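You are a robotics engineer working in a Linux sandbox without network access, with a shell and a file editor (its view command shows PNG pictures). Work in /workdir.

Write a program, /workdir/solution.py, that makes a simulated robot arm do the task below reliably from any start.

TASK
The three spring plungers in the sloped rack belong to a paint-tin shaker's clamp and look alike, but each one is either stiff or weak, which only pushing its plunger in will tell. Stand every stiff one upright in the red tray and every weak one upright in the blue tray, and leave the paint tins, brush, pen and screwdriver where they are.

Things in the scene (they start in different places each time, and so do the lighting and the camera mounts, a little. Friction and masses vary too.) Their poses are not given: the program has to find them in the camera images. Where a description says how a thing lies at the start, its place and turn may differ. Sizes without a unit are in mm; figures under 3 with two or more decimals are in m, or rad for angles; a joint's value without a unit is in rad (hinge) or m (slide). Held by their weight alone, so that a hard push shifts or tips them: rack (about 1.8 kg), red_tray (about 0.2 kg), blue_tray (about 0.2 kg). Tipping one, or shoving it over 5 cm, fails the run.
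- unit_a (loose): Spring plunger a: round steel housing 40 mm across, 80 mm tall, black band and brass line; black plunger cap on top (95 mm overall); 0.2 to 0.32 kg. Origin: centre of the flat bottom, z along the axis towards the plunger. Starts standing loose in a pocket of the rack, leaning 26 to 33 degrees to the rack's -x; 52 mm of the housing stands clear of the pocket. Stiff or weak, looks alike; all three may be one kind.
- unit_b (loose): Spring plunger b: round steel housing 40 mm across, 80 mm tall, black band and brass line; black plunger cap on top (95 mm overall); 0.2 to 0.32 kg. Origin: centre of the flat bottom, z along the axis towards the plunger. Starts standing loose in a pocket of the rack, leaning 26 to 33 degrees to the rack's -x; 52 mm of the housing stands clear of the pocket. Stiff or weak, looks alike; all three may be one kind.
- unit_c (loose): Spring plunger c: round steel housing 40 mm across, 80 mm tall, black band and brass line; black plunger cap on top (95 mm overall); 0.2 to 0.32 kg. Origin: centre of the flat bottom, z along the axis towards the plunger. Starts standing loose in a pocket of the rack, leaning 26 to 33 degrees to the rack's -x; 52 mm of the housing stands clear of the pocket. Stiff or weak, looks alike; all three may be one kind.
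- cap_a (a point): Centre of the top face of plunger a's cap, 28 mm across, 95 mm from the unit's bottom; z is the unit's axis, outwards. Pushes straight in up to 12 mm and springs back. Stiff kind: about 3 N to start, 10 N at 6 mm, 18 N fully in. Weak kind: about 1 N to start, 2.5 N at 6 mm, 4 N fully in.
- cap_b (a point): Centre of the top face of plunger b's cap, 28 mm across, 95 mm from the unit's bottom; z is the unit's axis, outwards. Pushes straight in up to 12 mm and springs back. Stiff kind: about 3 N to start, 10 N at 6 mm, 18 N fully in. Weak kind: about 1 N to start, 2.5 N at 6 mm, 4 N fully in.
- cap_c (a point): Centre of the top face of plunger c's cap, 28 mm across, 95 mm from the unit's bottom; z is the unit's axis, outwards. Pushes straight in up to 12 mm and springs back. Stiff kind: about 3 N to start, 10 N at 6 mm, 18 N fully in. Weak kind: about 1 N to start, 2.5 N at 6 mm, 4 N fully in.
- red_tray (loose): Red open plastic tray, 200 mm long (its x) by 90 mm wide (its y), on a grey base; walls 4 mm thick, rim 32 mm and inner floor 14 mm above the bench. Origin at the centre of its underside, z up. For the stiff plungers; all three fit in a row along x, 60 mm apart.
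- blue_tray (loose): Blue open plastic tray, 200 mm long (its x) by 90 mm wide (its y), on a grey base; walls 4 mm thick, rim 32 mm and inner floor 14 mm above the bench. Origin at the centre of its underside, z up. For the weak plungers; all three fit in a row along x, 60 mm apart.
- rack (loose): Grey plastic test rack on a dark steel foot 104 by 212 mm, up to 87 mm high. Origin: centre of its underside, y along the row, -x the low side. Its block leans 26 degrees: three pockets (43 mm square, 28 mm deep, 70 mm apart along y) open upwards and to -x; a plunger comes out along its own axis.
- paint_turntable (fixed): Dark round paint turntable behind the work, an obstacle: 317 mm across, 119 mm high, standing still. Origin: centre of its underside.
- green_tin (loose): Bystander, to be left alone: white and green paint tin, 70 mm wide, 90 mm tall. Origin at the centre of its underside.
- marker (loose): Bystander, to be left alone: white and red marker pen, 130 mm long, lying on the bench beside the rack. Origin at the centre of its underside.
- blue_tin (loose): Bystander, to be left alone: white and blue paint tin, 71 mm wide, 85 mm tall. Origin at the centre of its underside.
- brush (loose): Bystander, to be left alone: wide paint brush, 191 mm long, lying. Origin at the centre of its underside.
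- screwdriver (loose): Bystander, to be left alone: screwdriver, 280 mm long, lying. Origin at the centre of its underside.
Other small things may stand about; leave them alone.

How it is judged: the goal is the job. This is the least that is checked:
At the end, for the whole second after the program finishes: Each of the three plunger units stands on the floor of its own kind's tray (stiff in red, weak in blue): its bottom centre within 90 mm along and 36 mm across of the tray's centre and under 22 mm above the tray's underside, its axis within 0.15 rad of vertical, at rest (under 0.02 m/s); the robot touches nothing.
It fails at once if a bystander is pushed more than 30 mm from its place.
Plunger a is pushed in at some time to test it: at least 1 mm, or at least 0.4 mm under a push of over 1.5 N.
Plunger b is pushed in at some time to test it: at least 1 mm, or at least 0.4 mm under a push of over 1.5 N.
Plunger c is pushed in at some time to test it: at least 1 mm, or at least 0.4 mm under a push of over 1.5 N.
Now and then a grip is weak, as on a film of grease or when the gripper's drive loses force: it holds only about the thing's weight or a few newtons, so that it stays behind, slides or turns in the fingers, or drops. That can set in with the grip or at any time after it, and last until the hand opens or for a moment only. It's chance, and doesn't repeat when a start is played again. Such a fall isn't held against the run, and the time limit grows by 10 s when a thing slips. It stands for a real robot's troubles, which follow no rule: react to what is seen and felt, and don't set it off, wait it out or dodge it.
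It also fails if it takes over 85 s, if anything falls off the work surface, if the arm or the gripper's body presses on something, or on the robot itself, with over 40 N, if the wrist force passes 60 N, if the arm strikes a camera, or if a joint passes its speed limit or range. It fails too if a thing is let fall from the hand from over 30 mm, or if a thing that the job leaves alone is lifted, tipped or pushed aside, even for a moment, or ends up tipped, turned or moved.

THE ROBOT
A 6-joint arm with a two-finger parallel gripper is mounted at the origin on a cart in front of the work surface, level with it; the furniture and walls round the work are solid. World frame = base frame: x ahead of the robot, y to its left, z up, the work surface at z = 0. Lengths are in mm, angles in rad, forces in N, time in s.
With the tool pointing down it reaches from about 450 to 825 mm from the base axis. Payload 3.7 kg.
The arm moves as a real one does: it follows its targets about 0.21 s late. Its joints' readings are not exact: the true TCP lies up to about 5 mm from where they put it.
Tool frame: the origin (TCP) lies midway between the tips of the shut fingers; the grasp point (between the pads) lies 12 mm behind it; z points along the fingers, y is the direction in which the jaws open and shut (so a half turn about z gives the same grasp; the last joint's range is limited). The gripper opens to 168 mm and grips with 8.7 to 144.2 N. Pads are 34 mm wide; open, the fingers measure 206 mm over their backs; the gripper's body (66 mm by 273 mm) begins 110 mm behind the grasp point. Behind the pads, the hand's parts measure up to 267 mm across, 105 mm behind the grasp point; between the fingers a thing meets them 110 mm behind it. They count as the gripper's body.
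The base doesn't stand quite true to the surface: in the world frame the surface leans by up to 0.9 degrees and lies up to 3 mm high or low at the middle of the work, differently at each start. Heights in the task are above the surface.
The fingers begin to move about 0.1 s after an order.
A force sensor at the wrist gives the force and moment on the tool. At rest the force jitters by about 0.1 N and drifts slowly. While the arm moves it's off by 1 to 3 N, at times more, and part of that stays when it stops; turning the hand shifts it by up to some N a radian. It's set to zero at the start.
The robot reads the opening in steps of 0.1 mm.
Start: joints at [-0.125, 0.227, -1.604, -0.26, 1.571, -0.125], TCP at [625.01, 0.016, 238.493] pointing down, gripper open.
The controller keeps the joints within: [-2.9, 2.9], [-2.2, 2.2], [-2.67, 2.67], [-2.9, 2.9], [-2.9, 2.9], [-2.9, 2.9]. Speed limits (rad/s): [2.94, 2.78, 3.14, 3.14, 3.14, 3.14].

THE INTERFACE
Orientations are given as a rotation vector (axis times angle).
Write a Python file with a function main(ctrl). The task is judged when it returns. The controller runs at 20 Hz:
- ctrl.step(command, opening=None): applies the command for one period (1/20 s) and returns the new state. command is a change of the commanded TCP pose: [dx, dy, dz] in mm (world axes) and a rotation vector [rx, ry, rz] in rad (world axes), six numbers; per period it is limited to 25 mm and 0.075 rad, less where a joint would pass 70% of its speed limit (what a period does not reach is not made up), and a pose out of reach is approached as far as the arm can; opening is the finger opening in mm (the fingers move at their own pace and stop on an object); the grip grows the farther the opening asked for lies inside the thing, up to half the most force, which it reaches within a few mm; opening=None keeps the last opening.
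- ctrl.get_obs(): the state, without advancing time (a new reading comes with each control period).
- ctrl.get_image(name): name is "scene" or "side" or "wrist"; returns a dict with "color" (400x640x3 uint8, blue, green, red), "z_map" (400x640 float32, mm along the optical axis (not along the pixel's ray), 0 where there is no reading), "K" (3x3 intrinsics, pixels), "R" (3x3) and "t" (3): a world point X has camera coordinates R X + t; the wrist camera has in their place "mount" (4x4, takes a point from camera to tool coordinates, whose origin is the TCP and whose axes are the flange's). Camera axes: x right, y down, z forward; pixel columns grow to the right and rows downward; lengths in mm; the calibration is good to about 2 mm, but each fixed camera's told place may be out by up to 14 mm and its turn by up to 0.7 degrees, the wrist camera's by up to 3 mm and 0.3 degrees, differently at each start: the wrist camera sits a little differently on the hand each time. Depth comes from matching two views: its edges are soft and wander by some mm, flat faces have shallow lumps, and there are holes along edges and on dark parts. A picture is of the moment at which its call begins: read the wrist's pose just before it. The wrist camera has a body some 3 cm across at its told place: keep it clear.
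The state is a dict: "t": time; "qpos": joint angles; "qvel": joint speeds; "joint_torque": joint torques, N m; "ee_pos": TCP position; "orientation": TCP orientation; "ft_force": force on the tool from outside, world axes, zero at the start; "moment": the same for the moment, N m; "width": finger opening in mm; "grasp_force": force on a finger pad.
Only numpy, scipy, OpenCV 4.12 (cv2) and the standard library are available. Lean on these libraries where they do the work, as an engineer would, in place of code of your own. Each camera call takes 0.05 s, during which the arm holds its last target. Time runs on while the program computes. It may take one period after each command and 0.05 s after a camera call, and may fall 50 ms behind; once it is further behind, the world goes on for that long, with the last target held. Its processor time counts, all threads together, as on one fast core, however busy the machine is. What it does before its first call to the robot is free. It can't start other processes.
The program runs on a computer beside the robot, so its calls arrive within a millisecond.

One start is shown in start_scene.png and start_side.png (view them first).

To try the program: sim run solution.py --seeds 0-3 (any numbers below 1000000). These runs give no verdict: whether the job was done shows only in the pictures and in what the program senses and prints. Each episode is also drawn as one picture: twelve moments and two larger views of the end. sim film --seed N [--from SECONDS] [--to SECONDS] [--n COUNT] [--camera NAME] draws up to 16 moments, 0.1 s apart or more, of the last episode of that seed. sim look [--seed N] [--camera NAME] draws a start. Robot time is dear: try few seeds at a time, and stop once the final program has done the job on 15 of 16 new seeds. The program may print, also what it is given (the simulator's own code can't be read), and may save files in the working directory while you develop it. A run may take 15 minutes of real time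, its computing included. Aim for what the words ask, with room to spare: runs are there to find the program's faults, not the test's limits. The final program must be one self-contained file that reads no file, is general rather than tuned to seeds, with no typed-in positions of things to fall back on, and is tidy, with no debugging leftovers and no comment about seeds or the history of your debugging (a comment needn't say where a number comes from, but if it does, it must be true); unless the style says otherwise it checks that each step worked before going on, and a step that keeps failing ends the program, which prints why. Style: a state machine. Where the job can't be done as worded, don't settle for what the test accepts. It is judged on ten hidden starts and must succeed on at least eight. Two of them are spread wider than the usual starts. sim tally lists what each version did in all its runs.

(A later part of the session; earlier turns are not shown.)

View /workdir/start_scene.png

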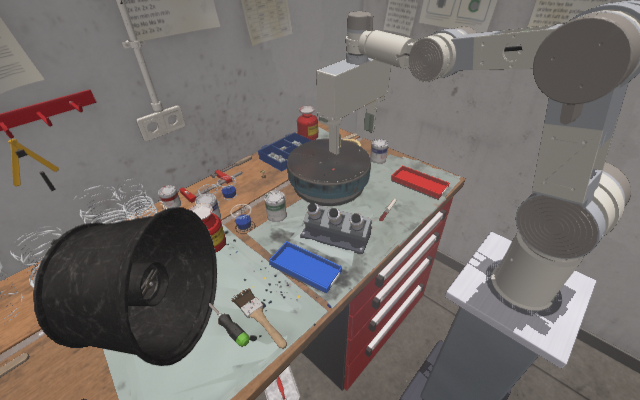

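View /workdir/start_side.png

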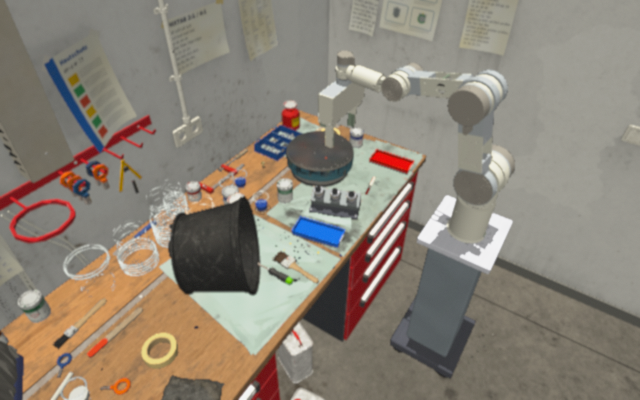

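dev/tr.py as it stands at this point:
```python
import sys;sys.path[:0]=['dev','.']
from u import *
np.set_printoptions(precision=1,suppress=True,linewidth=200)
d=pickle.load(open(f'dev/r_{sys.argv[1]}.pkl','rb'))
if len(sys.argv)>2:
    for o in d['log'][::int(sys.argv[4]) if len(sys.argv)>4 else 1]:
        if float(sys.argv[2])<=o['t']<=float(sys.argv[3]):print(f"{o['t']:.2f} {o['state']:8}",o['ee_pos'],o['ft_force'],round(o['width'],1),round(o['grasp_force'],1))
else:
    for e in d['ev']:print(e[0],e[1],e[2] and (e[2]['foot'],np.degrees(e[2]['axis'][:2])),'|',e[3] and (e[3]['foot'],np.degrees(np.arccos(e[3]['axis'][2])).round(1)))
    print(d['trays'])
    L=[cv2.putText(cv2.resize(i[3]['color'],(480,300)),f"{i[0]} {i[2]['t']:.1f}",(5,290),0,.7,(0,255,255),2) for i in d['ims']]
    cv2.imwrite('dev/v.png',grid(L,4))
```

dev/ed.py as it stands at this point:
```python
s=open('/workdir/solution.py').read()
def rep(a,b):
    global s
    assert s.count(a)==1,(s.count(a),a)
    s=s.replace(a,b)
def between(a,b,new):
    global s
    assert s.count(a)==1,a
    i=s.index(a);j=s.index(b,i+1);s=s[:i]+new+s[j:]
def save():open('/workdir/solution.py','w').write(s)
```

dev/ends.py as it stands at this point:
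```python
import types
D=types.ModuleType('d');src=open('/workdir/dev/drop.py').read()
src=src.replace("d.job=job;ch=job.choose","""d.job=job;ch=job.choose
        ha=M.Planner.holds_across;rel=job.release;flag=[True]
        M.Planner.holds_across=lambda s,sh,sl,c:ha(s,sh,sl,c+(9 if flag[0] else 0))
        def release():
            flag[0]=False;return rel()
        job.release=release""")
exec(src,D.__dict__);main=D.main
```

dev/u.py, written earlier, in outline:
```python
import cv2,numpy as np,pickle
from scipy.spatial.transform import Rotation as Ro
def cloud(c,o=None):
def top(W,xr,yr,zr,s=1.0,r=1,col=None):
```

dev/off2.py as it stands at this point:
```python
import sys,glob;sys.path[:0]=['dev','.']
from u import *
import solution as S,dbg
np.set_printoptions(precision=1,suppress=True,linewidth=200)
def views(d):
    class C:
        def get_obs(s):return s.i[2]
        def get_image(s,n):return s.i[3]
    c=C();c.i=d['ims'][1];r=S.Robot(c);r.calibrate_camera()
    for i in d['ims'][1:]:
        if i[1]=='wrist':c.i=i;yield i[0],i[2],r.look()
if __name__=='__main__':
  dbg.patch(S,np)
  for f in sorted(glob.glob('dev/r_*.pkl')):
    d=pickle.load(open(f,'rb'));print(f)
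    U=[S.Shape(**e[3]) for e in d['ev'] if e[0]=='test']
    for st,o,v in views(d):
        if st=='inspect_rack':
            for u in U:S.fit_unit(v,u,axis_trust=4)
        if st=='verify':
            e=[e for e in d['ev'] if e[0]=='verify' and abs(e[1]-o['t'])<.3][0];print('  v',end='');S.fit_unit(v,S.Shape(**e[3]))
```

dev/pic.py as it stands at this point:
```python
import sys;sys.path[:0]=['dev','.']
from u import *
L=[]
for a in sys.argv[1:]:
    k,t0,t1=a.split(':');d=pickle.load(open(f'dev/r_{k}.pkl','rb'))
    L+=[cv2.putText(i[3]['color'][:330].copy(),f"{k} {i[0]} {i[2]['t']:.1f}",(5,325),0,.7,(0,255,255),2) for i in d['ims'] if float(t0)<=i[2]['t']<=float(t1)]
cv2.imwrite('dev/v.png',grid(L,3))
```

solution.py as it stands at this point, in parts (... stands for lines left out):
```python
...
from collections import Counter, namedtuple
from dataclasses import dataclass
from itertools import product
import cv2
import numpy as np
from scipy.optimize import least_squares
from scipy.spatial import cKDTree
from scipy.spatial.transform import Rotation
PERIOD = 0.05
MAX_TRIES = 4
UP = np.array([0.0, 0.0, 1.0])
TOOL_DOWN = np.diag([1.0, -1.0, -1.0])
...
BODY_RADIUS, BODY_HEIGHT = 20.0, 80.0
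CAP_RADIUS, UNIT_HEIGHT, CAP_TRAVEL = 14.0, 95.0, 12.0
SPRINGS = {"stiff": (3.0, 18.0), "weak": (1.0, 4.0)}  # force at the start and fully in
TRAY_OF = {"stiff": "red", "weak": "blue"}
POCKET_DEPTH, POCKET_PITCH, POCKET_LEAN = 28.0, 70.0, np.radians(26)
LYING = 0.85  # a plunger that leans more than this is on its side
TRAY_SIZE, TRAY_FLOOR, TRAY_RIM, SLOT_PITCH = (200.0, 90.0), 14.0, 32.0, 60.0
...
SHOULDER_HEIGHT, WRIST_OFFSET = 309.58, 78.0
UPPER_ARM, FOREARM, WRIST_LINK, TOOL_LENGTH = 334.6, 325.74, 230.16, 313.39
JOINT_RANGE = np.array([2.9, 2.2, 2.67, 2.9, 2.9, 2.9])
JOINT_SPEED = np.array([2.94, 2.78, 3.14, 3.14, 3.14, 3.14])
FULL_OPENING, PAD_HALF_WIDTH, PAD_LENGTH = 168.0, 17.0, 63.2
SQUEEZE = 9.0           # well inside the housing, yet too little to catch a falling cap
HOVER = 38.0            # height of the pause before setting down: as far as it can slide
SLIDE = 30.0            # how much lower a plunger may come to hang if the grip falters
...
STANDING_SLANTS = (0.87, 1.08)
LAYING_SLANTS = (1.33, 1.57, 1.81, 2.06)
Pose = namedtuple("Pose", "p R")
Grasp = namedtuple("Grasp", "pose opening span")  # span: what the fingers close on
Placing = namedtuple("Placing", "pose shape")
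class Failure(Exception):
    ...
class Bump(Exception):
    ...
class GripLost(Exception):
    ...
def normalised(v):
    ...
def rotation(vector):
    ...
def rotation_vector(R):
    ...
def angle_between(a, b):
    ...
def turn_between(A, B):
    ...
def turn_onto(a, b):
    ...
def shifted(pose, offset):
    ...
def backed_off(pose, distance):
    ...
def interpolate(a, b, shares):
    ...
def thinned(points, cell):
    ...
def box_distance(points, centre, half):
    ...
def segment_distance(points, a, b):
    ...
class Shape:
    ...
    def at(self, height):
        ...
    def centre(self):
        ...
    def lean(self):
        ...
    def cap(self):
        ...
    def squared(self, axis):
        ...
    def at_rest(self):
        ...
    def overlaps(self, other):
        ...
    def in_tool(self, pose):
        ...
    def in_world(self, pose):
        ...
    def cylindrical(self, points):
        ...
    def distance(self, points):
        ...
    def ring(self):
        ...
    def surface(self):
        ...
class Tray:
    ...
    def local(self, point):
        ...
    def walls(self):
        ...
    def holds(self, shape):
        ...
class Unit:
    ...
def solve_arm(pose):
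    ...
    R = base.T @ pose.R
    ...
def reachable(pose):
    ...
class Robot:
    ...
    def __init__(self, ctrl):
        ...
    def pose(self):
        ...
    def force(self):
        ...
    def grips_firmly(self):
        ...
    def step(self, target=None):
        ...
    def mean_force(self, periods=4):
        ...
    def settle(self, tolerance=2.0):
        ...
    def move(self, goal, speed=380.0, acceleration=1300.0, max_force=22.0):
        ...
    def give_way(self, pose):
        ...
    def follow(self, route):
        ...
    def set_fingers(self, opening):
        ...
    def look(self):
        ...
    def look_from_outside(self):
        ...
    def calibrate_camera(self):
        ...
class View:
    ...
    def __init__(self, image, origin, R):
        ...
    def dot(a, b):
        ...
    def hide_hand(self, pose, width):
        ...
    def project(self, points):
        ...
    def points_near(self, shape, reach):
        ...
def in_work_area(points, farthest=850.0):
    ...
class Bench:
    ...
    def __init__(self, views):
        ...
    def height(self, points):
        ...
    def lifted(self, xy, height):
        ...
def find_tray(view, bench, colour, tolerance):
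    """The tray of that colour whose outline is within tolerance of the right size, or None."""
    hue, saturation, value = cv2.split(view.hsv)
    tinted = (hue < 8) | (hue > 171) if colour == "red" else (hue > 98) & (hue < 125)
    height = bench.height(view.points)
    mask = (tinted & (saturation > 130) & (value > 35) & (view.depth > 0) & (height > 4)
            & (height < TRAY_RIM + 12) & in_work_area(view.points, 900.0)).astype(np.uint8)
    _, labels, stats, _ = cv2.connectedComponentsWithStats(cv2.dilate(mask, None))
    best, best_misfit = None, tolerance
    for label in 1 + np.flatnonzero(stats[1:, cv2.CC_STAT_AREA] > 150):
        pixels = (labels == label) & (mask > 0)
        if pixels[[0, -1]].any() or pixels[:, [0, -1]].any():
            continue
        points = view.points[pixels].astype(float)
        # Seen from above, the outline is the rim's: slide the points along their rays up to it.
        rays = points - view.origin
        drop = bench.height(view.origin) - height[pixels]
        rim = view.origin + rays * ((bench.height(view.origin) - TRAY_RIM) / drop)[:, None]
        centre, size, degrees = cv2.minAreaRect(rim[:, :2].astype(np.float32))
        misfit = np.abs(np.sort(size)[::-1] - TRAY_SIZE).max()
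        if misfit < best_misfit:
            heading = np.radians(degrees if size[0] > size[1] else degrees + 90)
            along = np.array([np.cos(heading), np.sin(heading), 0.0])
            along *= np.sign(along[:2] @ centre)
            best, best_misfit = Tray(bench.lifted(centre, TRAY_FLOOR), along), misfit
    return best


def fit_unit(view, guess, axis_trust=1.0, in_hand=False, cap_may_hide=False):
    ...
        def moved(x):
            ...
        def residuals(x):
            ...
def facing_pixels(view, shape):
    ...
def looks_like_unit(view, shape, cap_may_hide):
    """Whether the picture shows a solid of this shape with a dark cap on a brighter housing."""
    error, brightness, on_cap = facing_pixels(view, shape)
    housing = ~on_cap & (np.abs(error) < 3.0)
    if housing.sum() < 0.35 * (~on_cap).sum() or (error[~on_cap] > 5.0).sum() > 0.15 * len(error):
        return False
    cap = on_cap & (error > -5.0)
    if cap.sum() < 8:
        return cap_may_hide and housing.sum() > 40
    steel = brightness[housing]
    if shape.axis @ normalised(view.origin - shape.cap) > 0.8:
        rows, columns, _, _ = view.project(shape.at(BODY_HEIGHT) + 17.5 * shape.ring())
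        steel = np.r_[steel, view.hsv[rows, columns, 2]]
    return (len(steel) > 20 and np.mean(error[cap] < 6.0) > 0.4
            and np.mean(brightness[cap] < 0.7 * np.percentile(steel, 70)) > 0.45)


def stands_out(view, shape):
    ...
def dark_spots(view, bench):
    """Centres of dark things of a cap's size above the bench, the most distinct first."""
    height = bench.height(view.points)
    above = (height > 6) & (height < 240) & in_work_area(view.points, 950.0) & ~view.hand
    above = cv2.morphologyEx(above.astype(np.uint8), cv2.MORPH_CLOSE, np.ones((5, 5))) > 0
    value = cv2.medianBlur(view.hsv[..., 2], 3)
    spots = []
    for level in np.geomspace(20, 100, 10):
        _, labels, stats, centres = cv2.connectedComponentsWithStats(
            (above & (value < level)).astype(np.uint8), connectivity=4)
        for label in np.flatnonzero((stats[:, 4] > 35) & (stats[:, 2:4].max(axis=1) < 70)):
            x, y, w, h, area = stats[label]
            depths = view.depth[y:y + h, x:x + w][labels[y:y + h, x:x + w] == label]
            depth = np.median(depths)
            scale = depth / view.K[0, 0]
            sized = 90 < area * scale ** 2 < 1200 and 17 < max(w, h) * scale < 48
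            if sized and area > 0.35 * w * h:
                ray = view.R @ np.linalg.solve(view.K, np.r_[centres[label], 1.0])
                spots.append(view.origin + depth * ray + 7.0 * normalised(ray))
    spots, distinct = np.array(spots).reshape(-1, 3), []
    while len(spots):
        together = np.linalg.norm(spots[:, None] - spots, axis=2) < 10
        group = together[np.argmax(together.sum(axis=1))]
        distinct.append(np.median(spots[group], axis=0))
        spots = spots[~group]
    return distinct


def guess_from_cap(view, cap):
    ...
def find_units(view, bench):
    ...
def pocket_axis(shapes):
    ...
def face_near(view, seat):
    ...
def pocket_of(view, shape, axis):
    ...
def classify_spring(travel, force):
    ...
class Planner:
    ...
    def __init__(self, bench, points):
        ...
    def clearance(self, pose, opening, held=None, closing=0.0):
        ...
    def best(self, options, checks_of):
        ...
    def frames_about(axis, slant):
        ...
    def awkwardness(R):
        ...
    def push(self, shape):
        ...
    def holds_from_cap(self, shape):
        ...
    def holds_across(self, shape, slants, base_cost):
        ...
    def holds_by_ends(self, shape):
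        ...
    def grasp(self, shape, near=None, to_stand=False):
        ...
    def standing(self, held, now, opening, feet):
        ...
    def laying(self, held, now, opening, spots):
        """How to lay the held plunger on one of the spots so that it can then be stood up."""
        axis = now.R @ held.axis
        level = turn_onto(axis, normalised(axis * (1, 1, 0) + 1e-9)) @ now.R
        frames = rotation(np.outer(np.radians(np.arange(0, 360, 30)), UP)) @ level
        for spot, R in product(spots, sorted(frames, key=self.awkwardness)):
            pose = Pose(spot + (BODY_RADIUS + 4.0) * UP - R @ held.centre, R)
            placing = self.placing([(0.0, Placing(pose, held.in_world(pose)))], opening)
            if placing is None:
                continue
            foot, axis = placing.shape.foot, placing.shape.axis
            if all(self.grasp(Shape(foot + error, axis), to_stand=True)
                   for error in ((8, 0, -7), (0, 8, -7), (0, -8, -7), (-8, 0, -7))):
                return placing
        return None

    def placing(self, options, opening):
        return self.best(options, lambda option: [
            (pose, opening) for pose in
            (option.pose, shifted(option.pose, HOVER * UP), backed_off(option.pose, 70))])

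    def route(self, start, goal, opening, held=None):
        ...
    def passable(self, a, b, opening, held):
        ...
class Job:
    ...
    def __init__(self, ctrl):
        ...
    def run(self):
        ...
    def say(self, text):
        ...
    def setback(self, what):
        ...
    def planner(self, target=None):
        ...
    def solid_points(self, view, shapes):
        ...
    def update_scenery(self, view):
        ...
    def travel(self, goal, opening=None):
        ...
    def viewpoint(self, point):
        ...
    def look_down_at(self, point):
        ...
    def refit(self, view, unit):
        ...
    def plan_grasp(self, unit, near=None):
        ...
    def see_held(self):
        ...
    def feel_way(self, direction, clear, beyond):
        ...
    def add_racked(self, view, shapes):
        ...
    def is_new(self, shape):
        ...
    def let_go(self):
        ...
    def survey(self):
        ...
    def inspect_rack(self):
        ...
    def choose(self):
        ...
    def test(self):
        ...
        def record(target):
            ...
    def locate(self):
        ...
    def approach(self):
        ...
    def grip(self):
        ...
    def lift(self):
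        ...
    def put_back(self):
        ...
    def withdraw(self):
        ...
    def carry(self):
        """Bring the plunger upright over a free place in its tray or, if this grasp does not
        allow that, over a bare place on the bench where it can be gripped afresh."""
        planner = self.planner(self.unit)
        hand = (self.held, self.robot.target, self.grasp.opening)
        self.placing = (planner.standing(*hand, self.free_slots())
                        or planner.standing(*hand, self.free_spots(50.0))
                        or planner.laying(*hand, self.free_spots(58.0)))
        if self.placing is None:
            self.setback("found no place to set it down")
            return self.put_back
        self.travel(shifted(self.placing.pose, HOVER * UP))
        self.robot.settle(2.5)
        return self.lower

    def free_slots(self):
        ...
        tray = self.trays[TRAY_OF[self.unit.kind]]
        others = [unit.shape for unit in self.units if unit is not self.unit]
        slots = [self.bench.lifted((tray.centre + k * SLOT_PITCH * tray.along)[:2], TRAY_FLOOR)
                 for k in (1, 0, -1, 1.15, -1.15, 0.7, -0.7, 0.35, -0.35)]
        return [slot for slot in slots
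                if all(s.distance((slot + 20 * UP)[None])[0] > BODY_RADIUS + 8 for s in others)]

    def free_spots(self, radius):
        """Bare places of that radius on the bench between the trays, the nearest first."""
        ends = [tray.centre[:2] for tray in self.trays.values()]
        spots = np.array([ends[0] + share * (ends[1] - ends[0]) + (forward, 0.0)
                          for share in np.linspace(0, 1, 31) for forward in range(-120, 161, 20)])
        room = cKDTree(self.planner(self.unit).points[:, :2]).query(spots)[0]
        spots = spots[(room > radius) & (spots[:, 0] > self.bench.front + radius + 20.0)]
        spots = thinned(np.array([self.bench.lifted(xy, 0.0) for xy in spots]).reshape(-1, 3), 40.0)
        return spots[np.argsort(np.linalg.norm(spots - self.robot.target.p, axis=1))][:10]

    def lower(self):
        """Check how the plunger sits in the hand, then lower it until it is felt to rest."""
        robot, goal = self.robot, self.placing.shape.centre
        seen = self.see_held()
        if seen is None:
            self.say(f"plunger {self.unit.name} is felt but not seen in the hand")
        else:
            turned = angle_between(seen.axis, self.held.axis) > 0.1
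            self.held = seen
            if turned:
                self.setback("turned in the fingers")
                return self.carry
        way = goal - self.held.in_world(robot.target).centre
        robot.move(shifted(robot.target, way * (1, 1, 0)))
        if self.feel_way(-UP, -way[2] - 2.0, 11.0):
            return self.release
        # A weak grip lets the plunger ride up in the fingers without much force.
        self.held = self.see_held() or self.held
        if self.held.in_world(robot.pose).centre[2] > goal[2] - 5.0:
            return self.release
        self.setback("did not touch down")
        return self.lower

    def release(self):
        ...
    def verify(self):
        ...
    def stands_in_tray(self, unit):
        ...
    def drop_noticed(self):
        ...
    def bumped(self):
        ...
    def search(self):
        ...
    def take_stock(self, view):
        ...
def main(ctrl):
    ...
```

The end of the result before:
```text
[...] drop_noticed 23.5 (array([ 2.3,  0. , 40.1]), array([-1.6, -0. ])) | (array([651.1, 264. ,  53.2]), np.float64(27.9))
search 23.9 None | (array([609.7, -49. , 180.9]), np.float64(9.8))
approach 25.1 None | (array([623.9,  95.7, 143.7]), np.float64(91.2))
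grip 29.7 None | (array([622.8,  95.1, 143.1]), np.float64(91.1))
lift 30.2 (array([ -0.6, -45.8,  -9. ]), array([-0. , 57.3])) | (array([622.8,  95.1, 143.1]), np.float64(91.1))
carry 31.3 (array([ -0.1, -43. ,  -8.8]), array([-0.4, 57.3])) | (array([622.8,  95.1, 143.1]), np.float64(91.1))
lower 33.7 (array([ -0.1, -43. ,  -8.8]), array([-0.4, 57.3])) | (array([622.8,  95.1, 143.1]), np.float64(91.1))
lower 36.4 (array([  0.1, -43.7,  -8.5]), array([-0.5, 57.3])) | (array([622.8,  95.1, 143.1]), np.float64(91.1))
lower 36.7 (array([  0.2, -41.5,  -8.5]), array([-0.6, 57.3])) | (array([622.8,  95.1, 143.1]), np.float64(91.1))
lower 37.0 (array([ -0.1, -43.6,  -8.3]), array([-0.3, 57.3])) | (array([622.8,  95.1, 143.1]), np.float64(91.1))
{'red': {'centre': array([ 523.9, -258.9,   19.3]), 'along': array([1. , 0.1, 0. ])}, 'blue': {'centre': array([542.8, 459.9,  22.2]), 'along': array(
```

```bash
cd /workdir; python3 dev/tr.py 76552 35.8 37 2; python3 - <<'E'
import sys;sys.path.insert(0,'dev')
from ed import *
between("        for spot, R in product(spots","    def placing(",'''        for spot, R in product(spots, sorted(frames, key=self.awkwardness)):
            pose = Pose(spot + BODY_RADIUS * UP - R @ held.centre, R)
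            shape = held.in_world(pose)
            if shape.distance(self.points).min() < 12.0:
                continue
            # The fingertips may meet the bench just before the plunger does.
            placing = self.placing([(0.0, Placing(shifted(pose, 4.0 * UP), shape))], opening)
            if placing and all(self.grasp(Shape(shape.foot + error, shape.axis), to_stand=True)
                               for error in ((8, 0, -3), (0, 8, -3), (0, -8, -3), (-8, 0, -3))):
                return placing
        return None

''')
between("    def free_spots(","    def lower(",'''    def free_spots(self):
        """A few bare places on the bench between the trays, the roomiest first."""
        ends = [tray.centre[:2] for tray in self.trays.values()]
        spots = np.array([ends[0] + share * (ends[1] - ends[0]) + (forward, 0.0)
                          for share in np.linspace(0, 1, 41) for forward in range(-120, 161, 15)])
        room = cKDTree(self.planner(self.unit).points[:, :2]).query(spots)[0]
        room = np.minimum(room, spots[:, 0] - self.bench.front - 10.0)
        chosen = []
        while room.max() > 38.0 and len(chosen) < 5:
            spot = spots[np.argmax(room)]
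            chosen.append(self.bench.lifted(spot, 0.0))
            room[np.linalg.norm(spots - spot, axis=1) < 45.0] = 0.0
        return chosen

''')
rep("self.free_spots(50.0)","self.free_spots()");rep("self.free_spots(58.0)","self.free_spots()")
rep("self.feel_way(-UP, -way[2] - 2.0, 11.0)","self.feel_way(-UP, max(-way[2] - 2.0, 0.0), 12.0)")
save()
E
sed -i 's/free_spots([0-9.]*)/free_spots()/g' dev/off5.py; OMP_NUM_THREADS=1 python3 dev/off5.py 77263 76552 77090 75979| grep -v view;  sim run dev/ends.py --seeds 18
```

```text
35.88 lower    [432.4  57.   19.8] [ 0.2 -0.  -1.9] 81.6 72.1
35.98 lower    [432.3  57.   18.6] [ 0.3 -0.1 -2. ] 81.6 72.1
36.08 lower    [432.3  57.   17.5] [ 0.2 -0.1 -2. ] 81.6 72.1
36.17 lower    [432.3  57.   16.4] [ 0.1  0.  -2.1] 81.6 72.1
36.27 lower    [432.3  57.   15.3] [ 0.1 -0.1 -1.8] 81.6 72.1
36.38 lower    [432.3  57.   14.2] [ 0.1 -0.1 -2.2] 81.6 72.1
36.58 lower    [432.   57.   12.2] [ 0.1  0.1 -2.3] 81.6 72.1
36.67 lower    [432.   56.8  12. ] [ 0.1 -0.2 -2.2] 81.6 72.1
36.88 lower    [432.2  56.6  12.1] [ 0.1 -0.3 -2. ] 81.6 72.1
36.98 lower    [432.2  56.6  12.1] [-0.  -0.1 -2.1] 81.6 72.1
77263 353.7048538208008
  0.1 s  plunger 2 found, leaning 104 degrees
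 grasp Shape(foot=array([623.6, 302.4,  40.2]), axis=array([ 0.2,  1. , -0.2])) (62.0, array([630.8, 344.4,  19.5]), np.float64(103.70536091867903)) 0.1323005989999999
    slot None 0.01 None
    spot None 0.01 None
    lay None 0.85 None
76552 353.55343139648437
  0.1 s  plunger 2 found, leaning 91 degrees
 grasp Shape(foot=array([623.9,  95.7, 143.7]), axis=array([-0.3, -0.9, -0. ])) (62.0, array([610.4,  59. , 134.1]), np.float64(61.879441874128915)) 0.049669986000000055
    slot Shape(foot=array([601.5, 447.9,  23. ]), axis=array([0., 0., 1.])) 0.01 True
    spot Shape(foot=array([ 542.2, -133.1,    6. ]), axis=array([0., 0., 1.])) 0.01 True
    lay Shape(foot=array([534. , -86.3,  26. ]), axis=array([ 0.2, -1. ,  0. ])) 1.05 True
77090 358.3146697998047
  0.1 s  plunger 2 found, leaning 10 degrees
 grasp Shape(foot=array([674.3, 347.1,  20.5]), axis=array([0., 0., 1.])) (62.0, array([674.3, 347.1,  59.5]), np.float64(0.0)) 0.009944534000000615
    slot Shape(foot=array([679. , 346.8,  22.7]), axis=array([0., 0., 1.])) 0.01 True
    spot Shape(foot=array([509.4, -58.4,   3.3]), axis=array([0., 0., 1.])) 0.01 True
    lay None 0.15 None
75979 356.1460467529297
  0.1 s  plunger 2 found, leaning 106 degrees
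 grasp Shape(foot=array([ 572.9, -196.9,   61.1]), axis=array([-0.5, -0.8, -0.3])) (62.0, array([ 554. , -226.7,   41.8]), np.float64(61.879441874128915)) 0.018345989999999368
    slot Shape(foot=array([653.8, 357. ,  22.2]), axis=array([0., 0., 1.])) 0.01 True
    spot Shape(foot=array([ 516.5, -104.3,    8.8]), axis=array([0., 0., 1.])) 0.01 True
    lay Shape(foot=array([518.5, -56.8,  28.8]), axis=array([-0., -1.,  0.])) 0.45 True
seed 18: ran (59.12 s, 4.67 s of it while the program computed)
  peaks (forces smoothed over 0.04 s; joint_speed as a share of its limit): {'wrist_N': 16.08, 'joint_speed': 0.5}
  printed:
    drop 0 2.48
     10.7 s  plunger 1 is stiff: 8.0 N at 4.3 mm
     14.2 s  plunger 2 is weak: 3.1 N at 7.7 mm
     17.6 s  plunger 3 is stiff: 8.0 N at 4.3 mm
    open at 22.8583 [636.5 211.5 218.8]
     23.6 s  plunger 3: slipped out of the fingers
     25.2 s  plunger 3 found, leaning 92 degrees
     41.1 s  plunger 3: not yet standing in its tray
     57.8 s  plunger 3 stands in the red tray
     57.8 s  RECOVERED
    rec 76552 cam [-2.6 -0.9 -3.3]
seed 18 drawn, picture: /workdir/pics/film_42_18.png
1 run
```

```bash
cd /workdir; sed -n '1,50p;305,345p;495,530p;653,672p;818,856p' solution.py; awk 'length>100{print FILENAME": "FNR}' solution.py; python3 -m pyflakes solution.py 2>&1 | head
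```

```bash
cd /workdir; sim run solution.py --seeds 100-107
```

```text
"""Sort three spring plungers by stiffness: stiff into the red tray, weak into the blue.

The program is a state machine (class Job). It surveys the bench, pushes each cap with
the shut fingers, then moves the plungers one at a time. Every step is checked by sight
or touch; a plunger that slips is looked for and picked up again, also off its side.
Lengths are in mm, angles in rad, forces in N, times in s.
"""
from collections import Counter, namedtuple
from dataclasses import dataclass
from itertools import product

import cv2
import numpy as np
from scipy.optimize import least_squares
from scipy.spatial import cKDTree
from scipy.spatial.transform import Rotation

PERIOD = 0.05
MAX_TRIES = 4
UP = np.array([0.0, 0.0, 1.0])
TOOL_DOWN = np.diag([1.0, -1.0, -1.0])

# Plunger, rack and trays
BODY_RADIUS, BODY_HEIGHT = 20.0, 80.0
CAP_RADIUS, UNIT_HEIGHT, CAP_TRAVEL = 14.0, 95.0, 12.0
SPRINGS = {"stiff": (3.0, 18.0), "weak": (1.0, 4.0)}  # force at the start and fully in
TRAY_OF = {"stiff": "red", "weak": "blue"}
POCKET_DEPTH, POCKET_PITCH, POCKET_LEAN = 28.0, 70.0, np.radians(26)
LYING = 0.85  # a plunger that leans more than this is on its side
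TRAY_SIZE, TRAY_FLOOR, TRAY_RIM, SLOT_PITCH = (200.0, 90.0), 14.0, 32.0, 60.0

# Arm and hand
SHOULDER_HEIGHT, WRIST_OFFSET = 309.58, 78.0
UPPER_ARM, FOREARM, WRIST_LINK, TOOL_LENGTH = 334.6, 325.74, 230.16, 313.39
JOINT_RANGE = np.array([2.9, 2.2, 2.67, 2.9, 2.9, 2.9])
JOINT_SPEED = np.array([2.94, 2.78, 3.14, 3.14, 3.14, 3.14])
FULL_OPENING, PAD_HALF_WIDTH, PAD_LENGTH = 168.0, 17.0, 63.2
SQUEEZE = 9.0           # well inside the housing, yet too little to catch a falling cap
HOVER = 38.0            # height of the pause before setting down: as far as it can slide
SLIDE = 30.0            # how much lower a plunger may come to hang if the grip falters
# Angles between the fingers and a lying plunger's axis. From the first kind of grasp the arm
# can stand it up; from the second it can only lay it down somewhere better.
STANDING_SLANTS = (0.87, 1.08)
LAYING_SLANTS = (1.33, 1.57, 1.81, 2.06)

Pose = namedtuple("Pose", "p R")
Grasp = namedtuple("Grasp", "pose opening span")  # span: what the fingers close on
Placing = namedtuple("Placing", "pose shape")


            if (np.linalg.norm(self.pose.p - self.target.p) < tolerance
                    and np.linalg.norm(self.pose.p - before) < tolerance / 5):
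                return

    def move(self, goal, speed=380.0, acceleration=1300.0, max_force=22.0):
        """Go straight to goal; retrace the last of the way and raise Bump if something resists."""
        start = self.target
        length = np.linalg.norm(goal.p - start.p)
        turn = turn_between(start.R, goal.R)
        if length < 0.01 and turn < 1e-4:
            return
        arms = [solve_arm(pose) for pose in interpolate(start, goal, np.linspace(0, 1, 9))]
        if any(arm is None for arm in arms):
            raise Failure("a move leaves the arm's reach")
        joint_time = 8 * (np.abs(np.diff([q for q, _ in arms], axis=0)) / JOINT_SPEED).max()
        duration = max(np.pi / 2 * max(length / speed, turn / 1.2, joint_time / 0.55),
                       np.pi * np.sqrt(max(length / acceleration, turn / 5.0) / 2), PERIOD)
        count = int(np.ceil(duration / PERIOD))
        shares = (1 - np.cos(np.pi * np.arange(1, count + 1) / count)) / 2
        trail = [self.pose]
        for pose in interpolate(start, goal, shares):
            self.step(pose)
            trail.append(self.pose)
            if np.linalg.norm(self.force) > max_force:
                self.give_way(trail[max(len(trail) - 4, 0)])
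                raise Bump

    def give_way(self, pose):
        """Bring the target back to a pose just passed, as fast as the controller allows."""
        length = np.linalg.norm(pose.p - self.target.p)
        turn = turn_between(self.target.R, pose.R)
        count = int(max(length / 20.0, turn / 0.06)) + 1
        for between in interpolate(self.target, pose, np.arange(1, count + 1) / count):
            self.step(between)
        self.settle()

    def follow(self, route):
        for pose in route:
            self.move(pose)

    def set_fingers(self, opening):


def fit_unit(view, guess, axis_trust=1.0, in_hand=False, cap_may_hide=False):
    """Fit the plunger's shape to the depth near guess; None if it isn't there."""
    lowest = -8.0 if in_hand or guess.lean > LYING else POCKET_DEPTH + 4.0
    nearby = view.points_near(guess, 20.0)
    shape = guess
    for band, softness in ((12.0, 2.5), (4.0, 1.0)):
        points = nearby[(np.abs(shape.distance(nearby)) < band)
                        & (shape.cylindrical(nearby)[0] > lowest)]
        if len(points) < 60:
            return None
        points = points[::len(points) // 400 + 1]
        pivot, frame = shape.at(70.0), turn_onto(UP, shape.axis)

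        def moved(x):
            axis = normalised(frame @ (x[3], x[4], 50.0))
            return Shape(pivot + x[:3] - 70.0 * axis, axis)

        def residuals(x):
            softened = softness * np.arcsinh(moved(x).distance(points) / softness * 2) / 2
            return np.r_[softened, 0.1 * x[:3], axis_trust * x[3:]]

        shape = moved(least_squares(residuals, np.zeros(5), max_nfev=12, ftol=1e-3).x)
    return shape if looks_like_unit(view, shape, cap_may_hide or in_hand) else None


def facing_pixels(view, shape):
    """For the surface points that face the camera: depth error, brightness, and cap or not."""
    points, normals, on_cap = shape.surface()
    rows, columns, depth, inside = view.project(points)
    facing = np.sum(normals * normalised(view.origin - points), axis=1)
    measured = view.depth[rows, columns]
    use = inside & (facing > 0.25) & (measured > 0) & ~view.hand[rows, columns]
    return ((measured - depth) * facing)[use], view.hsv[rows, columns, 2][use], on_cap[use]

    return seat


def classify_spring(travel, force):
    """The kind whose spring explains a push clearly better than the other's, or None."""
    depth = travel - np.arange(-7.0, 7.0, 0.1)[:, None]  # one row for each point of first touch
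    misfit = {}
    for kind, (start, full) in SPRINGS.items():
        model = (start * np.clip(depth / 0.5, 0, 1)
                 + (full - start) * np.clip(depth / CAP_TRAVEL, 0, 1)
                 + 10.0 * np.maximum(depth - CAP_TRAVEL, 0))
        rms = np.sqrt(np.mean((model - force) ** 2, axis=1))
        misfit[kind] = rms[depth.max(axis=1) > 1.5].min(initial=np.inf)
    best, other = sorted(misfit, key=misfit.get)
    clear = misfit[best] < 1.3 and misfit[other] > 1.5 * misfit[best]
    return best if clear and force[-3:].mean() > 1.4 else None


# ---------------------------------------------------------------- planning

        return self.best(options, lambda option: [
            (pose, opening) for pose in
            (option.pose, shifted(option.pose, HOVER * UP), backed_off(option.pose, 70))])

    def route(self, start, goal, opening, held=None):
        """Poses that lead up, across and down to goal as low as is safe, or None."""
        turn = rotation_vector(goal.R @ start.R.T)
        halfway = [rotation(turn / 2) @ start.R]
        if np.linalg.norm(turn) > 1.0:
            middle = start.p + goal.p
            halfway.append(rotation(np.arctan2(middle[1], middle[0]) * UP) @ TOOL_DOWN)
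        lowest = min(start.p[2], goal.p[2])
        for z in lowest + np.arange(0, 300, 20):
            a, b = (shifted(pose, max(z - pose.p[2], 0) * UP) for pose in (start, goal))
            if not (reachable(b) and self.clearance(b, opening, held) >= 0):
                continue
            for R in halfway:
                via = Pose((a.p + b.p) / 2, R)
                if self.passable(a, via, opening, held) and self.passable(via, b, opening, held):
                    return [a, b, goal] if R is halfway[0] else [a, via, b, goal]
        return None

    def passable(self, a, b, opening, held):
        length = np.linalg.norm(b.p - a.p) + 100 * turn_between(a.R, b.R)
        count = int(length / 30) + 1
        previous = solve_arm(a)
        for pose in interpolate(a, b, np.arange(1, count + 1) / count):
            if previous is None or not reachable(pose) or self.clearance(pose, opening, held) < 3:
                return False
            arm = solve_arm(pose)
            if np.abs(arm[0] - previous[0]).max() > 1.5:
                return False
            previous = arm
        return True


# ---------------------------------------------------------------- the job

class Job:
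```

```text
seed 100: ran (50.75 s, 0.45 s of it while the program computed)
  peaks (forces smoothed over 0.04 s; joint_speed as a share of its limit): {'wrist_N': 17.12, 'joint_speed': 0.32}
  printed:
      9.7 s  plunger 1 is stiff: 8.5 N at 4.8 mm
     12.8 s  plunger 2 is weak: 3.2 N at 8.3 mm
     16.1 s  plunger 3 is weak: 3.3 N at 8.3 mm
     26.6 s  plunger 3 stands in the blue tray
     38.7 s  plunger 2 stands in the blue tray
     49.4 s  plunger 1 stands in the red tray
     49.4 s  done: all three plungers stand in their trays
seed 101: ran (48.73 s, 0.58 s of it while the program computed)
  peaks (forces smoothed over 0.04 s; joint_speed as a share of its limit): {'wrist_N': 14.8, 'joint_speed': 0.32}
  printed:
     10.2 s  plunger 1 is stiff: 9.1 N at 5.0 mm
     13.5 s  plunger 2 is weak: 3.1 N at 8.0 mm
     16.8 s  plunger 3 is weak: 3.0 N at 8.0 mm
     25.7 s  plunger 3 stands in the blue tray
     35.4 s  plunger 2 stands in the blue tray
     47.4 s  plunger 1 stands in the red tray
     47.4 s  done: all three plungers stand in their trays
seed 102: ran (51.83 s, 0.28 s of it while the program computed)
  peaks (forces smoothed over 0.04 s; joint_speed as a share of its limit): {'wrist_N': 14.18, 'joint_speed': 0.33}
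  printed:
      9.6 s  plunger 1 is stiff: 8.0 N at 3.9 mm
     12.8 s  plunger 2 is weak: 3.1 N at 8.4 mm
     15.9 s  plunger 3 is stiff: 8.2 N at 4.3 mm
     27.2 s  plunger 3 stands in the red tray
     38.7 s  plunger 2 stands in the blue tray
     50.5 s  plunger 1 stands in the red tray
     50.5 s  done: all three plungers stand in their trays
seed 103: ran (55.38 s, 0.38 s of it while the program computed)
  peaks (forces smoothed over 0.04 s; joint_speed as a share of its limit): {'wrist_N': 16.56, 'joint_speed': 0.31}
  printed:
      9.9 s  plunger 1 is weak: 2.9 N at 8.0 mm
     13.1 s  plunger 2 is weak: 2.9 N at 8.0 mm
     16.3 s  plunger 3 is stiff: 8.1 N at 3.9 mm
     19.4 s  plunger 3: slid in the fingers when lifted
     33.1 s  plunger 3 stands in the red tray
     44.5 s  plunger 2 stands in the blue tray
     54.0 s  plunger 1 stands in the blue tray
     54.0 s  done: all three plungers stand in their trays
seed 104: ran (50.44 s, 0.29 s of it while the program computed)
  peaks (forces smoothed over 0.04 s; joint_speed as a share of its limit): {'wrist_N': 16.58, 'joint_speed': 0.44}
  printed:
      9.9 s  plunger 1 is stiff: 8.4 N at 5.0 mm
     13.3 s  plunger 2 is weak: 3.2 N at 8.1 mm
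     16.6 s  plunger 3 is stiff: 8.9 N at 5.4 mm
     25.5 s  plunger 3 stands in the red tray
     37.3 s  plunger 2 stands in the blue tray
     49.1 s  plunger 1 stands in the red tray
     49.1 s  done: all three plungers stand in their trays
seed 105: ran (59.1 s, 0.25 s of it while the program computed)
  peaks (forces smoothed over 0.04 s; joint_speed as a share of its limit): {'wrist_N': 14.32, 'joint_speed': 0.31}
  printed:
     10.2 s  plunger 1 is weak: 3.2 N at 8.1 mm
     13.4 s  plunger 2 is weak: 3.1 N at 8.1 mm
     16.6 s  plunger 3 is stiff: 8.3 N at 4.1 mm
     26.3 s  plunger 3 stands in the red tray
     38.5 s  plunger 2 stands in the blue tray
     44.2 s  plunger 1: slid in the fingers when lifted
     57.8 s  plunger 1 stands in the blue tray
     57.8 s  done: all three plungers stand in their trays
seed 106: ran (62.38 s, 0.28 s of it while the program computed)
  peaks (forces smoothed over 0.04 s; joint_speed as a share of its limit): {'wrist_N': 14.99, 'joint_speed': 0.35}
  printed:
     10.4 s  plunger 1 is weak: 3.1 N at 7.7 mm
     13.9 s  plunger 2 is weak: 3.2 N at 7.7 mm
     17.5 s  plunger 3 is weak: 3.1 N at 7.7 mm
     28.9 s  plunger 3: not yet standing in its tray
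     44.2 s  plunger 1: not yet standing in its tray
     59.5 s  plunger 2: not yet standing in its tray
     61.0 s  done: all three plungers stand in their trays
seed 107: ran (45.33 s, 0.23 s of it while the program computed)
  peaks (forces smoothed over 0.04 s; joint_speed as a share of its limit): {'wrist_N': 11.68, 'joint_speed': 0.28}
  printed:
     10.1 s  plunger 1 is stiff: 8.4 N at 5.2 mm
     13.1 s  plunger 2 is stiff: 7.7 N at 4.6 mm
     16.2 s  plunger 3 is stiff: 8.1 N at 5.1 mm
     24.9 s  plunger 3 stands in the red tray
     34.3 s  plunger 2 stands in the red tray
     44.0 s  plunger 1 stands in the red tray
     44.0 s  done: all three plungers stand in their trays
seed 100 drawn, picture: /workdir/pics/film_50_100.png
seed 101 drawn, picture: /workdir/pics/film_50_101.png
seed 102 drawn, picture: /workdir/pics/film_50_102.png
seed 103 drawn, picture: /workdir/pics/film_50_103.png
seed 104 drawn, picture: /workdir/pics/film_50_104.png
seed 105 drawn, picture: /workdir/pics/film_50_105.png
seed 106 drawn, picture: /workdir/pics/film_50_106.png
seed 107 drawn, picture: /workdir/pics/film_50_107.png
8 run
```

```bash
cd /workdir; cat > dev/ends_pic.py <<'E'
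import sys,cv2,numpy as np;sys.path.insert(0,'dev')
from u import grid
L=[]
for f in sys.argv[1:]:
    I=cv2.imread(f);a=cv2.resize(I[675:1020,:600],(470,270));b=cv2.resize(I[830:1010,810:1040],(345,270),interpolation=cv2.INTER_CUBIC)
    L.append(cv2.putText(np.hstack([a,b]),f.split('_')[-1],(5,260),0,.8,(0,255,255),2))
cv2.imwrite('dev/l.png',grid(L,2))
E
python3 dev/ends_pic.py pics/film_50_10?.png; sim run dev/rec.py --seeds 106
```

View /workdir/dev/l.png

```text
seed 106: ran (61.58 s, 0.33 s of it while the program computed)
  peaks (forces smoothed over 0.04 s; joint_speed as a share of its limit): {'wrist_N': 15.84, 'joint_speed': 0.35}
  printed:
     10.3 s  plunger 1 is weak: 3.0 N at 7.7 mm
     13.9 s  plunger 2 is weak: 3.2 N at 7.7 mm
     17.4 s  plunger 3 is weak: 3.0 N at 7.7 mm
     28.9 s  plunger 3: not yet standing in its tray
     44.2 s  plunger 1 stands in the blue tray
     58.6 s  plunger 2: not yet standing in its tray
     60.1 s  done: all three plungers stand in their trays
    rec 76464 cam [-0.9 -1.  -1.5]
seed 106 drawn, picture: /workdir/pics/film_51_106.png
1 run
```

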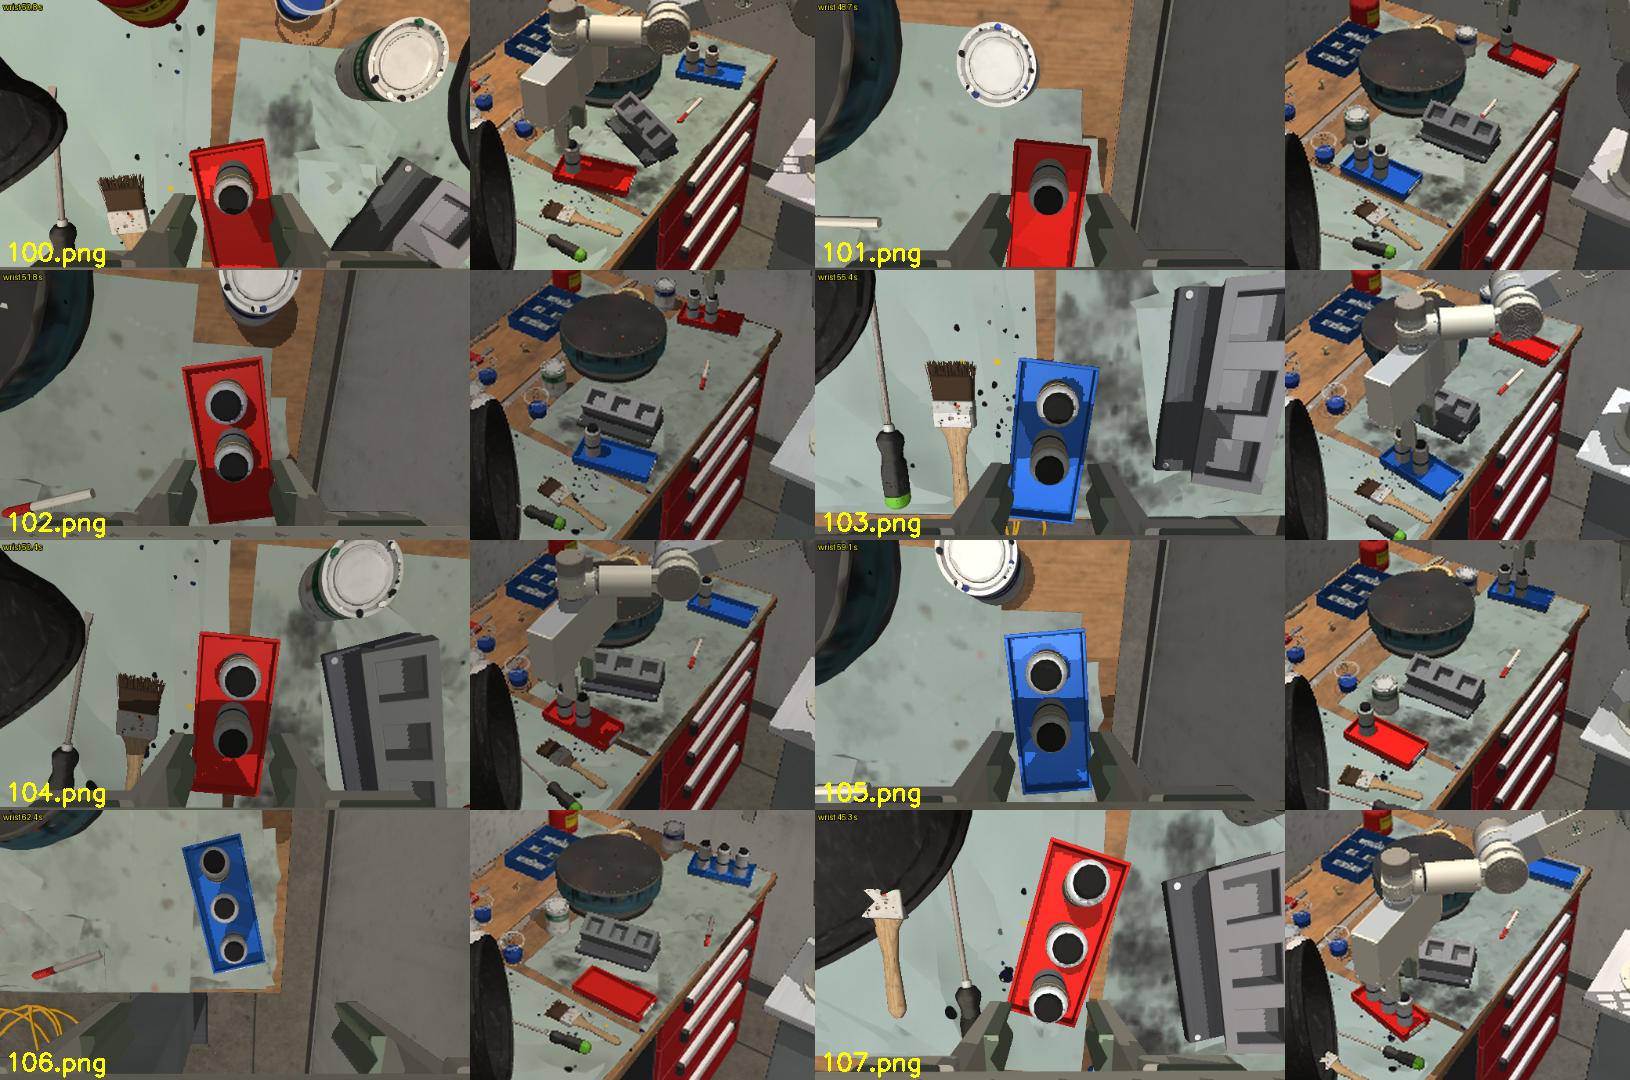

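```bash
cd /workdir; python3 - <<'E'
import sys;sys.path[:0]=['dev','.']
from off2 import *
dbg.patch(S,np);np.set_printoptions(precision=2)
d=pickle.load(open('dev/r_76464.pkl','rb'));print(d['trays'])
for st,o,v in views(d):
    if st=='verify':
        e=[e for e in d['ev'] if e[0]=='verify' and abs(e[1]-o['t'])<.3][0];print(o['t'],e[3]);S.fit_unit(v,S.Shape(**e[3]),4.)
E
python3 dev/pic.py 76464:26:31
```

View /workdir/dev/v.png

```text
{'red': {'centre': array([478.31, 361.05,  19.53]), 'along': array([ 1.  , -0.02, -0.  ])}, 'blue': {'centre': array([ 492.77, -289.76,   12.29]), 'along': array([0.98, 0.22, 0.  ])}}
28.9333 {'foot': array([ 550.76, -274.82,   13.1 ]), 'axis': array([0., 0., 1.])}
        ? False True [ 549.52 -275.15  106.48] [-0.02 -0.    1.  ] cap 66 66 hous 43 43 empty 0 V 78.0 88.0
44.1833 {'foot': array([ 492.73, -288.95,   12.3 ]), 'axis': array([0., 0., 1.])}
        ? True True [ 492.35 -288.78  105.77] [-0.01  0.    1.  ] cap 63 63 hous 29 29 empty 0 V 77.0 86.0
58.5833 {'foot': array([ 434.21, -302.16,   11.51]), 'axis': array([0., 0., 1.])}
        ? False True [ 433.14 -302.31  105.  ] [-0.01  0.    1.  ] cap 62 62 hous 37 37 empty 0 V 74.0 90.0
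```

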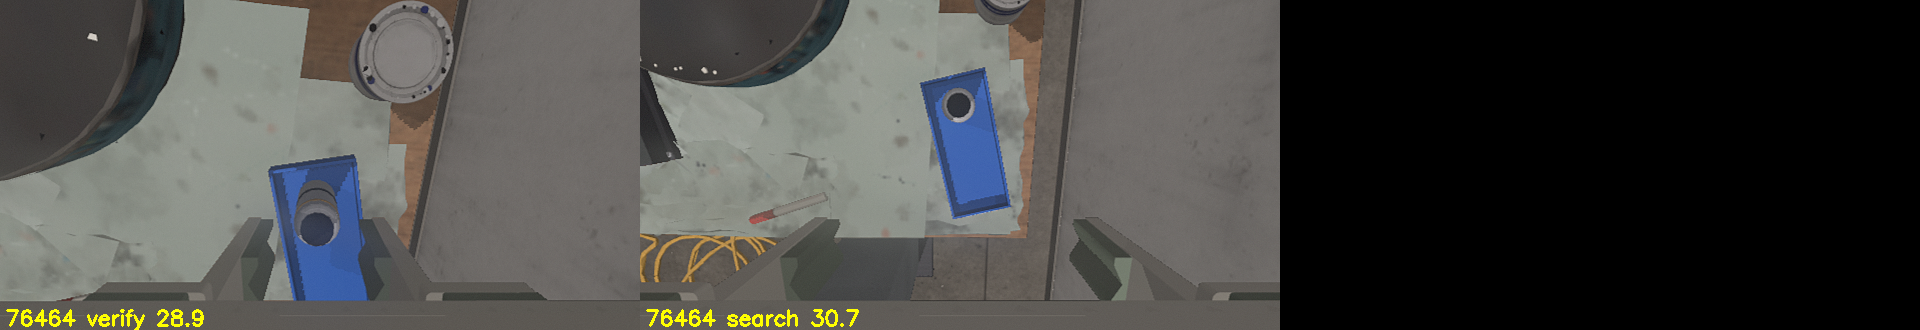

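```bash
cd /workdir; python3 - <<'E'
import sys;sys.path.insert(0,'dev')
from ed import *
rep('''    return (len(steel) > 20 and np.mean(error[cap] < 6.0) > 0.4
            and np.mean(brightness[cap] < 0.7 * np.percentile(steel, 70)) > 0.45)''','''    # Glare can pale the cap, so less contrast will do where its depth fits closely.
    close_fit = cap.sum() >= 40 and np.mean(np.abs(error[cap]) < 2.5) > 0.8
    contrast = 0.95 if close_fit else 0.7
    return (len(steel) > 20 and np.mean(error[cap] < 6.0) > 0.4
            and np.mean(brightness[cap] < contrast * np.percentile(steel, 70)) > 0.45)''')
rep("np.geomspace(20, 100, 10)","np.geomspace(20, 120, 12)")
rep("saturation > 130","saturation > 105")
rep("POCKET_DEPTH, POCKET_PITCH, POCKET_LEAN = 28.0, 70.0, np.radians(26)","POCKET_DEPTH, POCKET_LEAN = 28.0, np.radians(26)")
save()
E
cat > dev/off6.py <<'E'
import sys;sys.path[:0]=['dev','.']
from off2 import *
for f in sorted(glob.glob('dev/r_7*.pkl')+glob.glob('dev/r_[0-6].pkl')):
    d=pickle.load(open(f,'rb'));V=list(views(d));sv=[v[2] for v in V if v[0]=='survey'][-3:];b=S.Bench(sv)
    class C:
        get_obs=lambda s:V[0][1]
        get_image=lambda s,n:d['ims'][0][3]
    j=S.Job(C());j.bench=b;n=[]
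    for v in sv: sh=[];j.add_racked(v,sh);n.append(len(sh))
    sh=[]
    for v in sv[::-1]:j.add_racked(v,sh)
    o=j.robot.look_from_outside();rb=S.Bench([o]);T=[]
    for c in('red','blue'):
        r=S.find_tray(o,rb,c,90);t=S.find_tray(min(sv,key=lambda v:np.linalg.norm(v.origin-r.centre)),b,c,6);T.append(t and (t.centre-r.centre).round())
    ok=[]
    for st,ob,v in V:
        if st=='verify':
            e=[e for e in d['ev'] if e[0]=='verify' and abs(e[1]-ob['t'])<.3][0];ok.append(S.fit_unit(v,S.Shape(**e[3]),4.) is not None)
    print(f,n,len(sh),T,ok)
E
OMP_NUM_THREADS=1 python3 dev/off6.py
```

```text
dev/r_0.pkl [0, 3, 3] 3 [array([ 24., -17.,   5.]), array([22., -2.,  3.])] [True, True, True]
dev/r_1.pkl [2, 3, 3] 3 [array([  7., -13.,   2.]), array([  5., -23.,  -4.])] [True, True, True]
dev/r_2.pkl [0, 2, 2] 3 [array([16., -9., -3.]), array([ 13., -25.,  -6.])] [True, True, True]
dev/r_3.pkl [1, 3, 3] 3 [array([ 15., -37.,  15.]), array([ 18., -21.,  11.])] [True, True, True]
dev/r_4.pkl [0, 3, 3] 3 [array([ -1., -19.,  15.]), array([ 1., -7., 14.])] [True, True, True]
dev/r_5.pkl [3, 3, 2] 3 [array([ -3., -16.,  -2.]), array([ 3., -9.,  4.])] [True, True, True]
dev/r_6.pkl [0, 3, 3] 3 [array([ -5., -25.,  -5.]), array([  1., -15.,  -3.])] [True, True, True]
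dev/r_73906.pkl [0, 3, 3] 3 [array([ 21., -16.,  14.]), array([19., -4., 13.])] [True]
dev/r_75018.pkl [0, 3, 3] 3 [array([ 24., -12.,   5.]), array([ 25., -32.,   4.])] [True]
dev/r_75619.pkl [0, 3, 2] 3 [array([  4., -14.,  19.]), array([  5., -26.,  22.])] []
dev/r_75979.pkl [0, 2, 3] 3 [array([  9., -14.,   0.]), array([10., -4.,  7.])] [True]
dev/r_76206.pkl [0, 3, 3] 3 [array([ 19., -14.,   8.]), array([ 13., -29.,   6.])] [False]
dev/r_76464.pkl [0, 3, 3] 3 [array([10., -9., -9.]), array([  6., -27., -13.])] [True, True, True]
dev/r_76552.pkl [0, 3, 3] 3 [array([ 13., -18.,  14.]), array([11., -4., 12.])] [True, True]
dev/r_77090.pkl [2, 3, 3] 3 [array([ -4., -31.,  -1.]), array([  2., -19.,   1.])] []
dev/r_77263.pkl [0, 3, 2] 3 [array([ 15., -22.,   2.]), array([ 10., -34.,   4.])] []
dev/r_77389.pkl [2, 3, 2] 3 [array([ 18., -32.,   4.]), array([ 21., -17.,   1.])] [True]
dev/r_78322.pkl [2, 3, 3] 3 [array([18., -7.,  4.]), array([ 12., -19.,   1.])] [True]
dev/r_79145.pkl [1, 3, 3] 3 [array([  8., -12.,   2.]), array([ 11., -22.,   3.])] [True, True]
```

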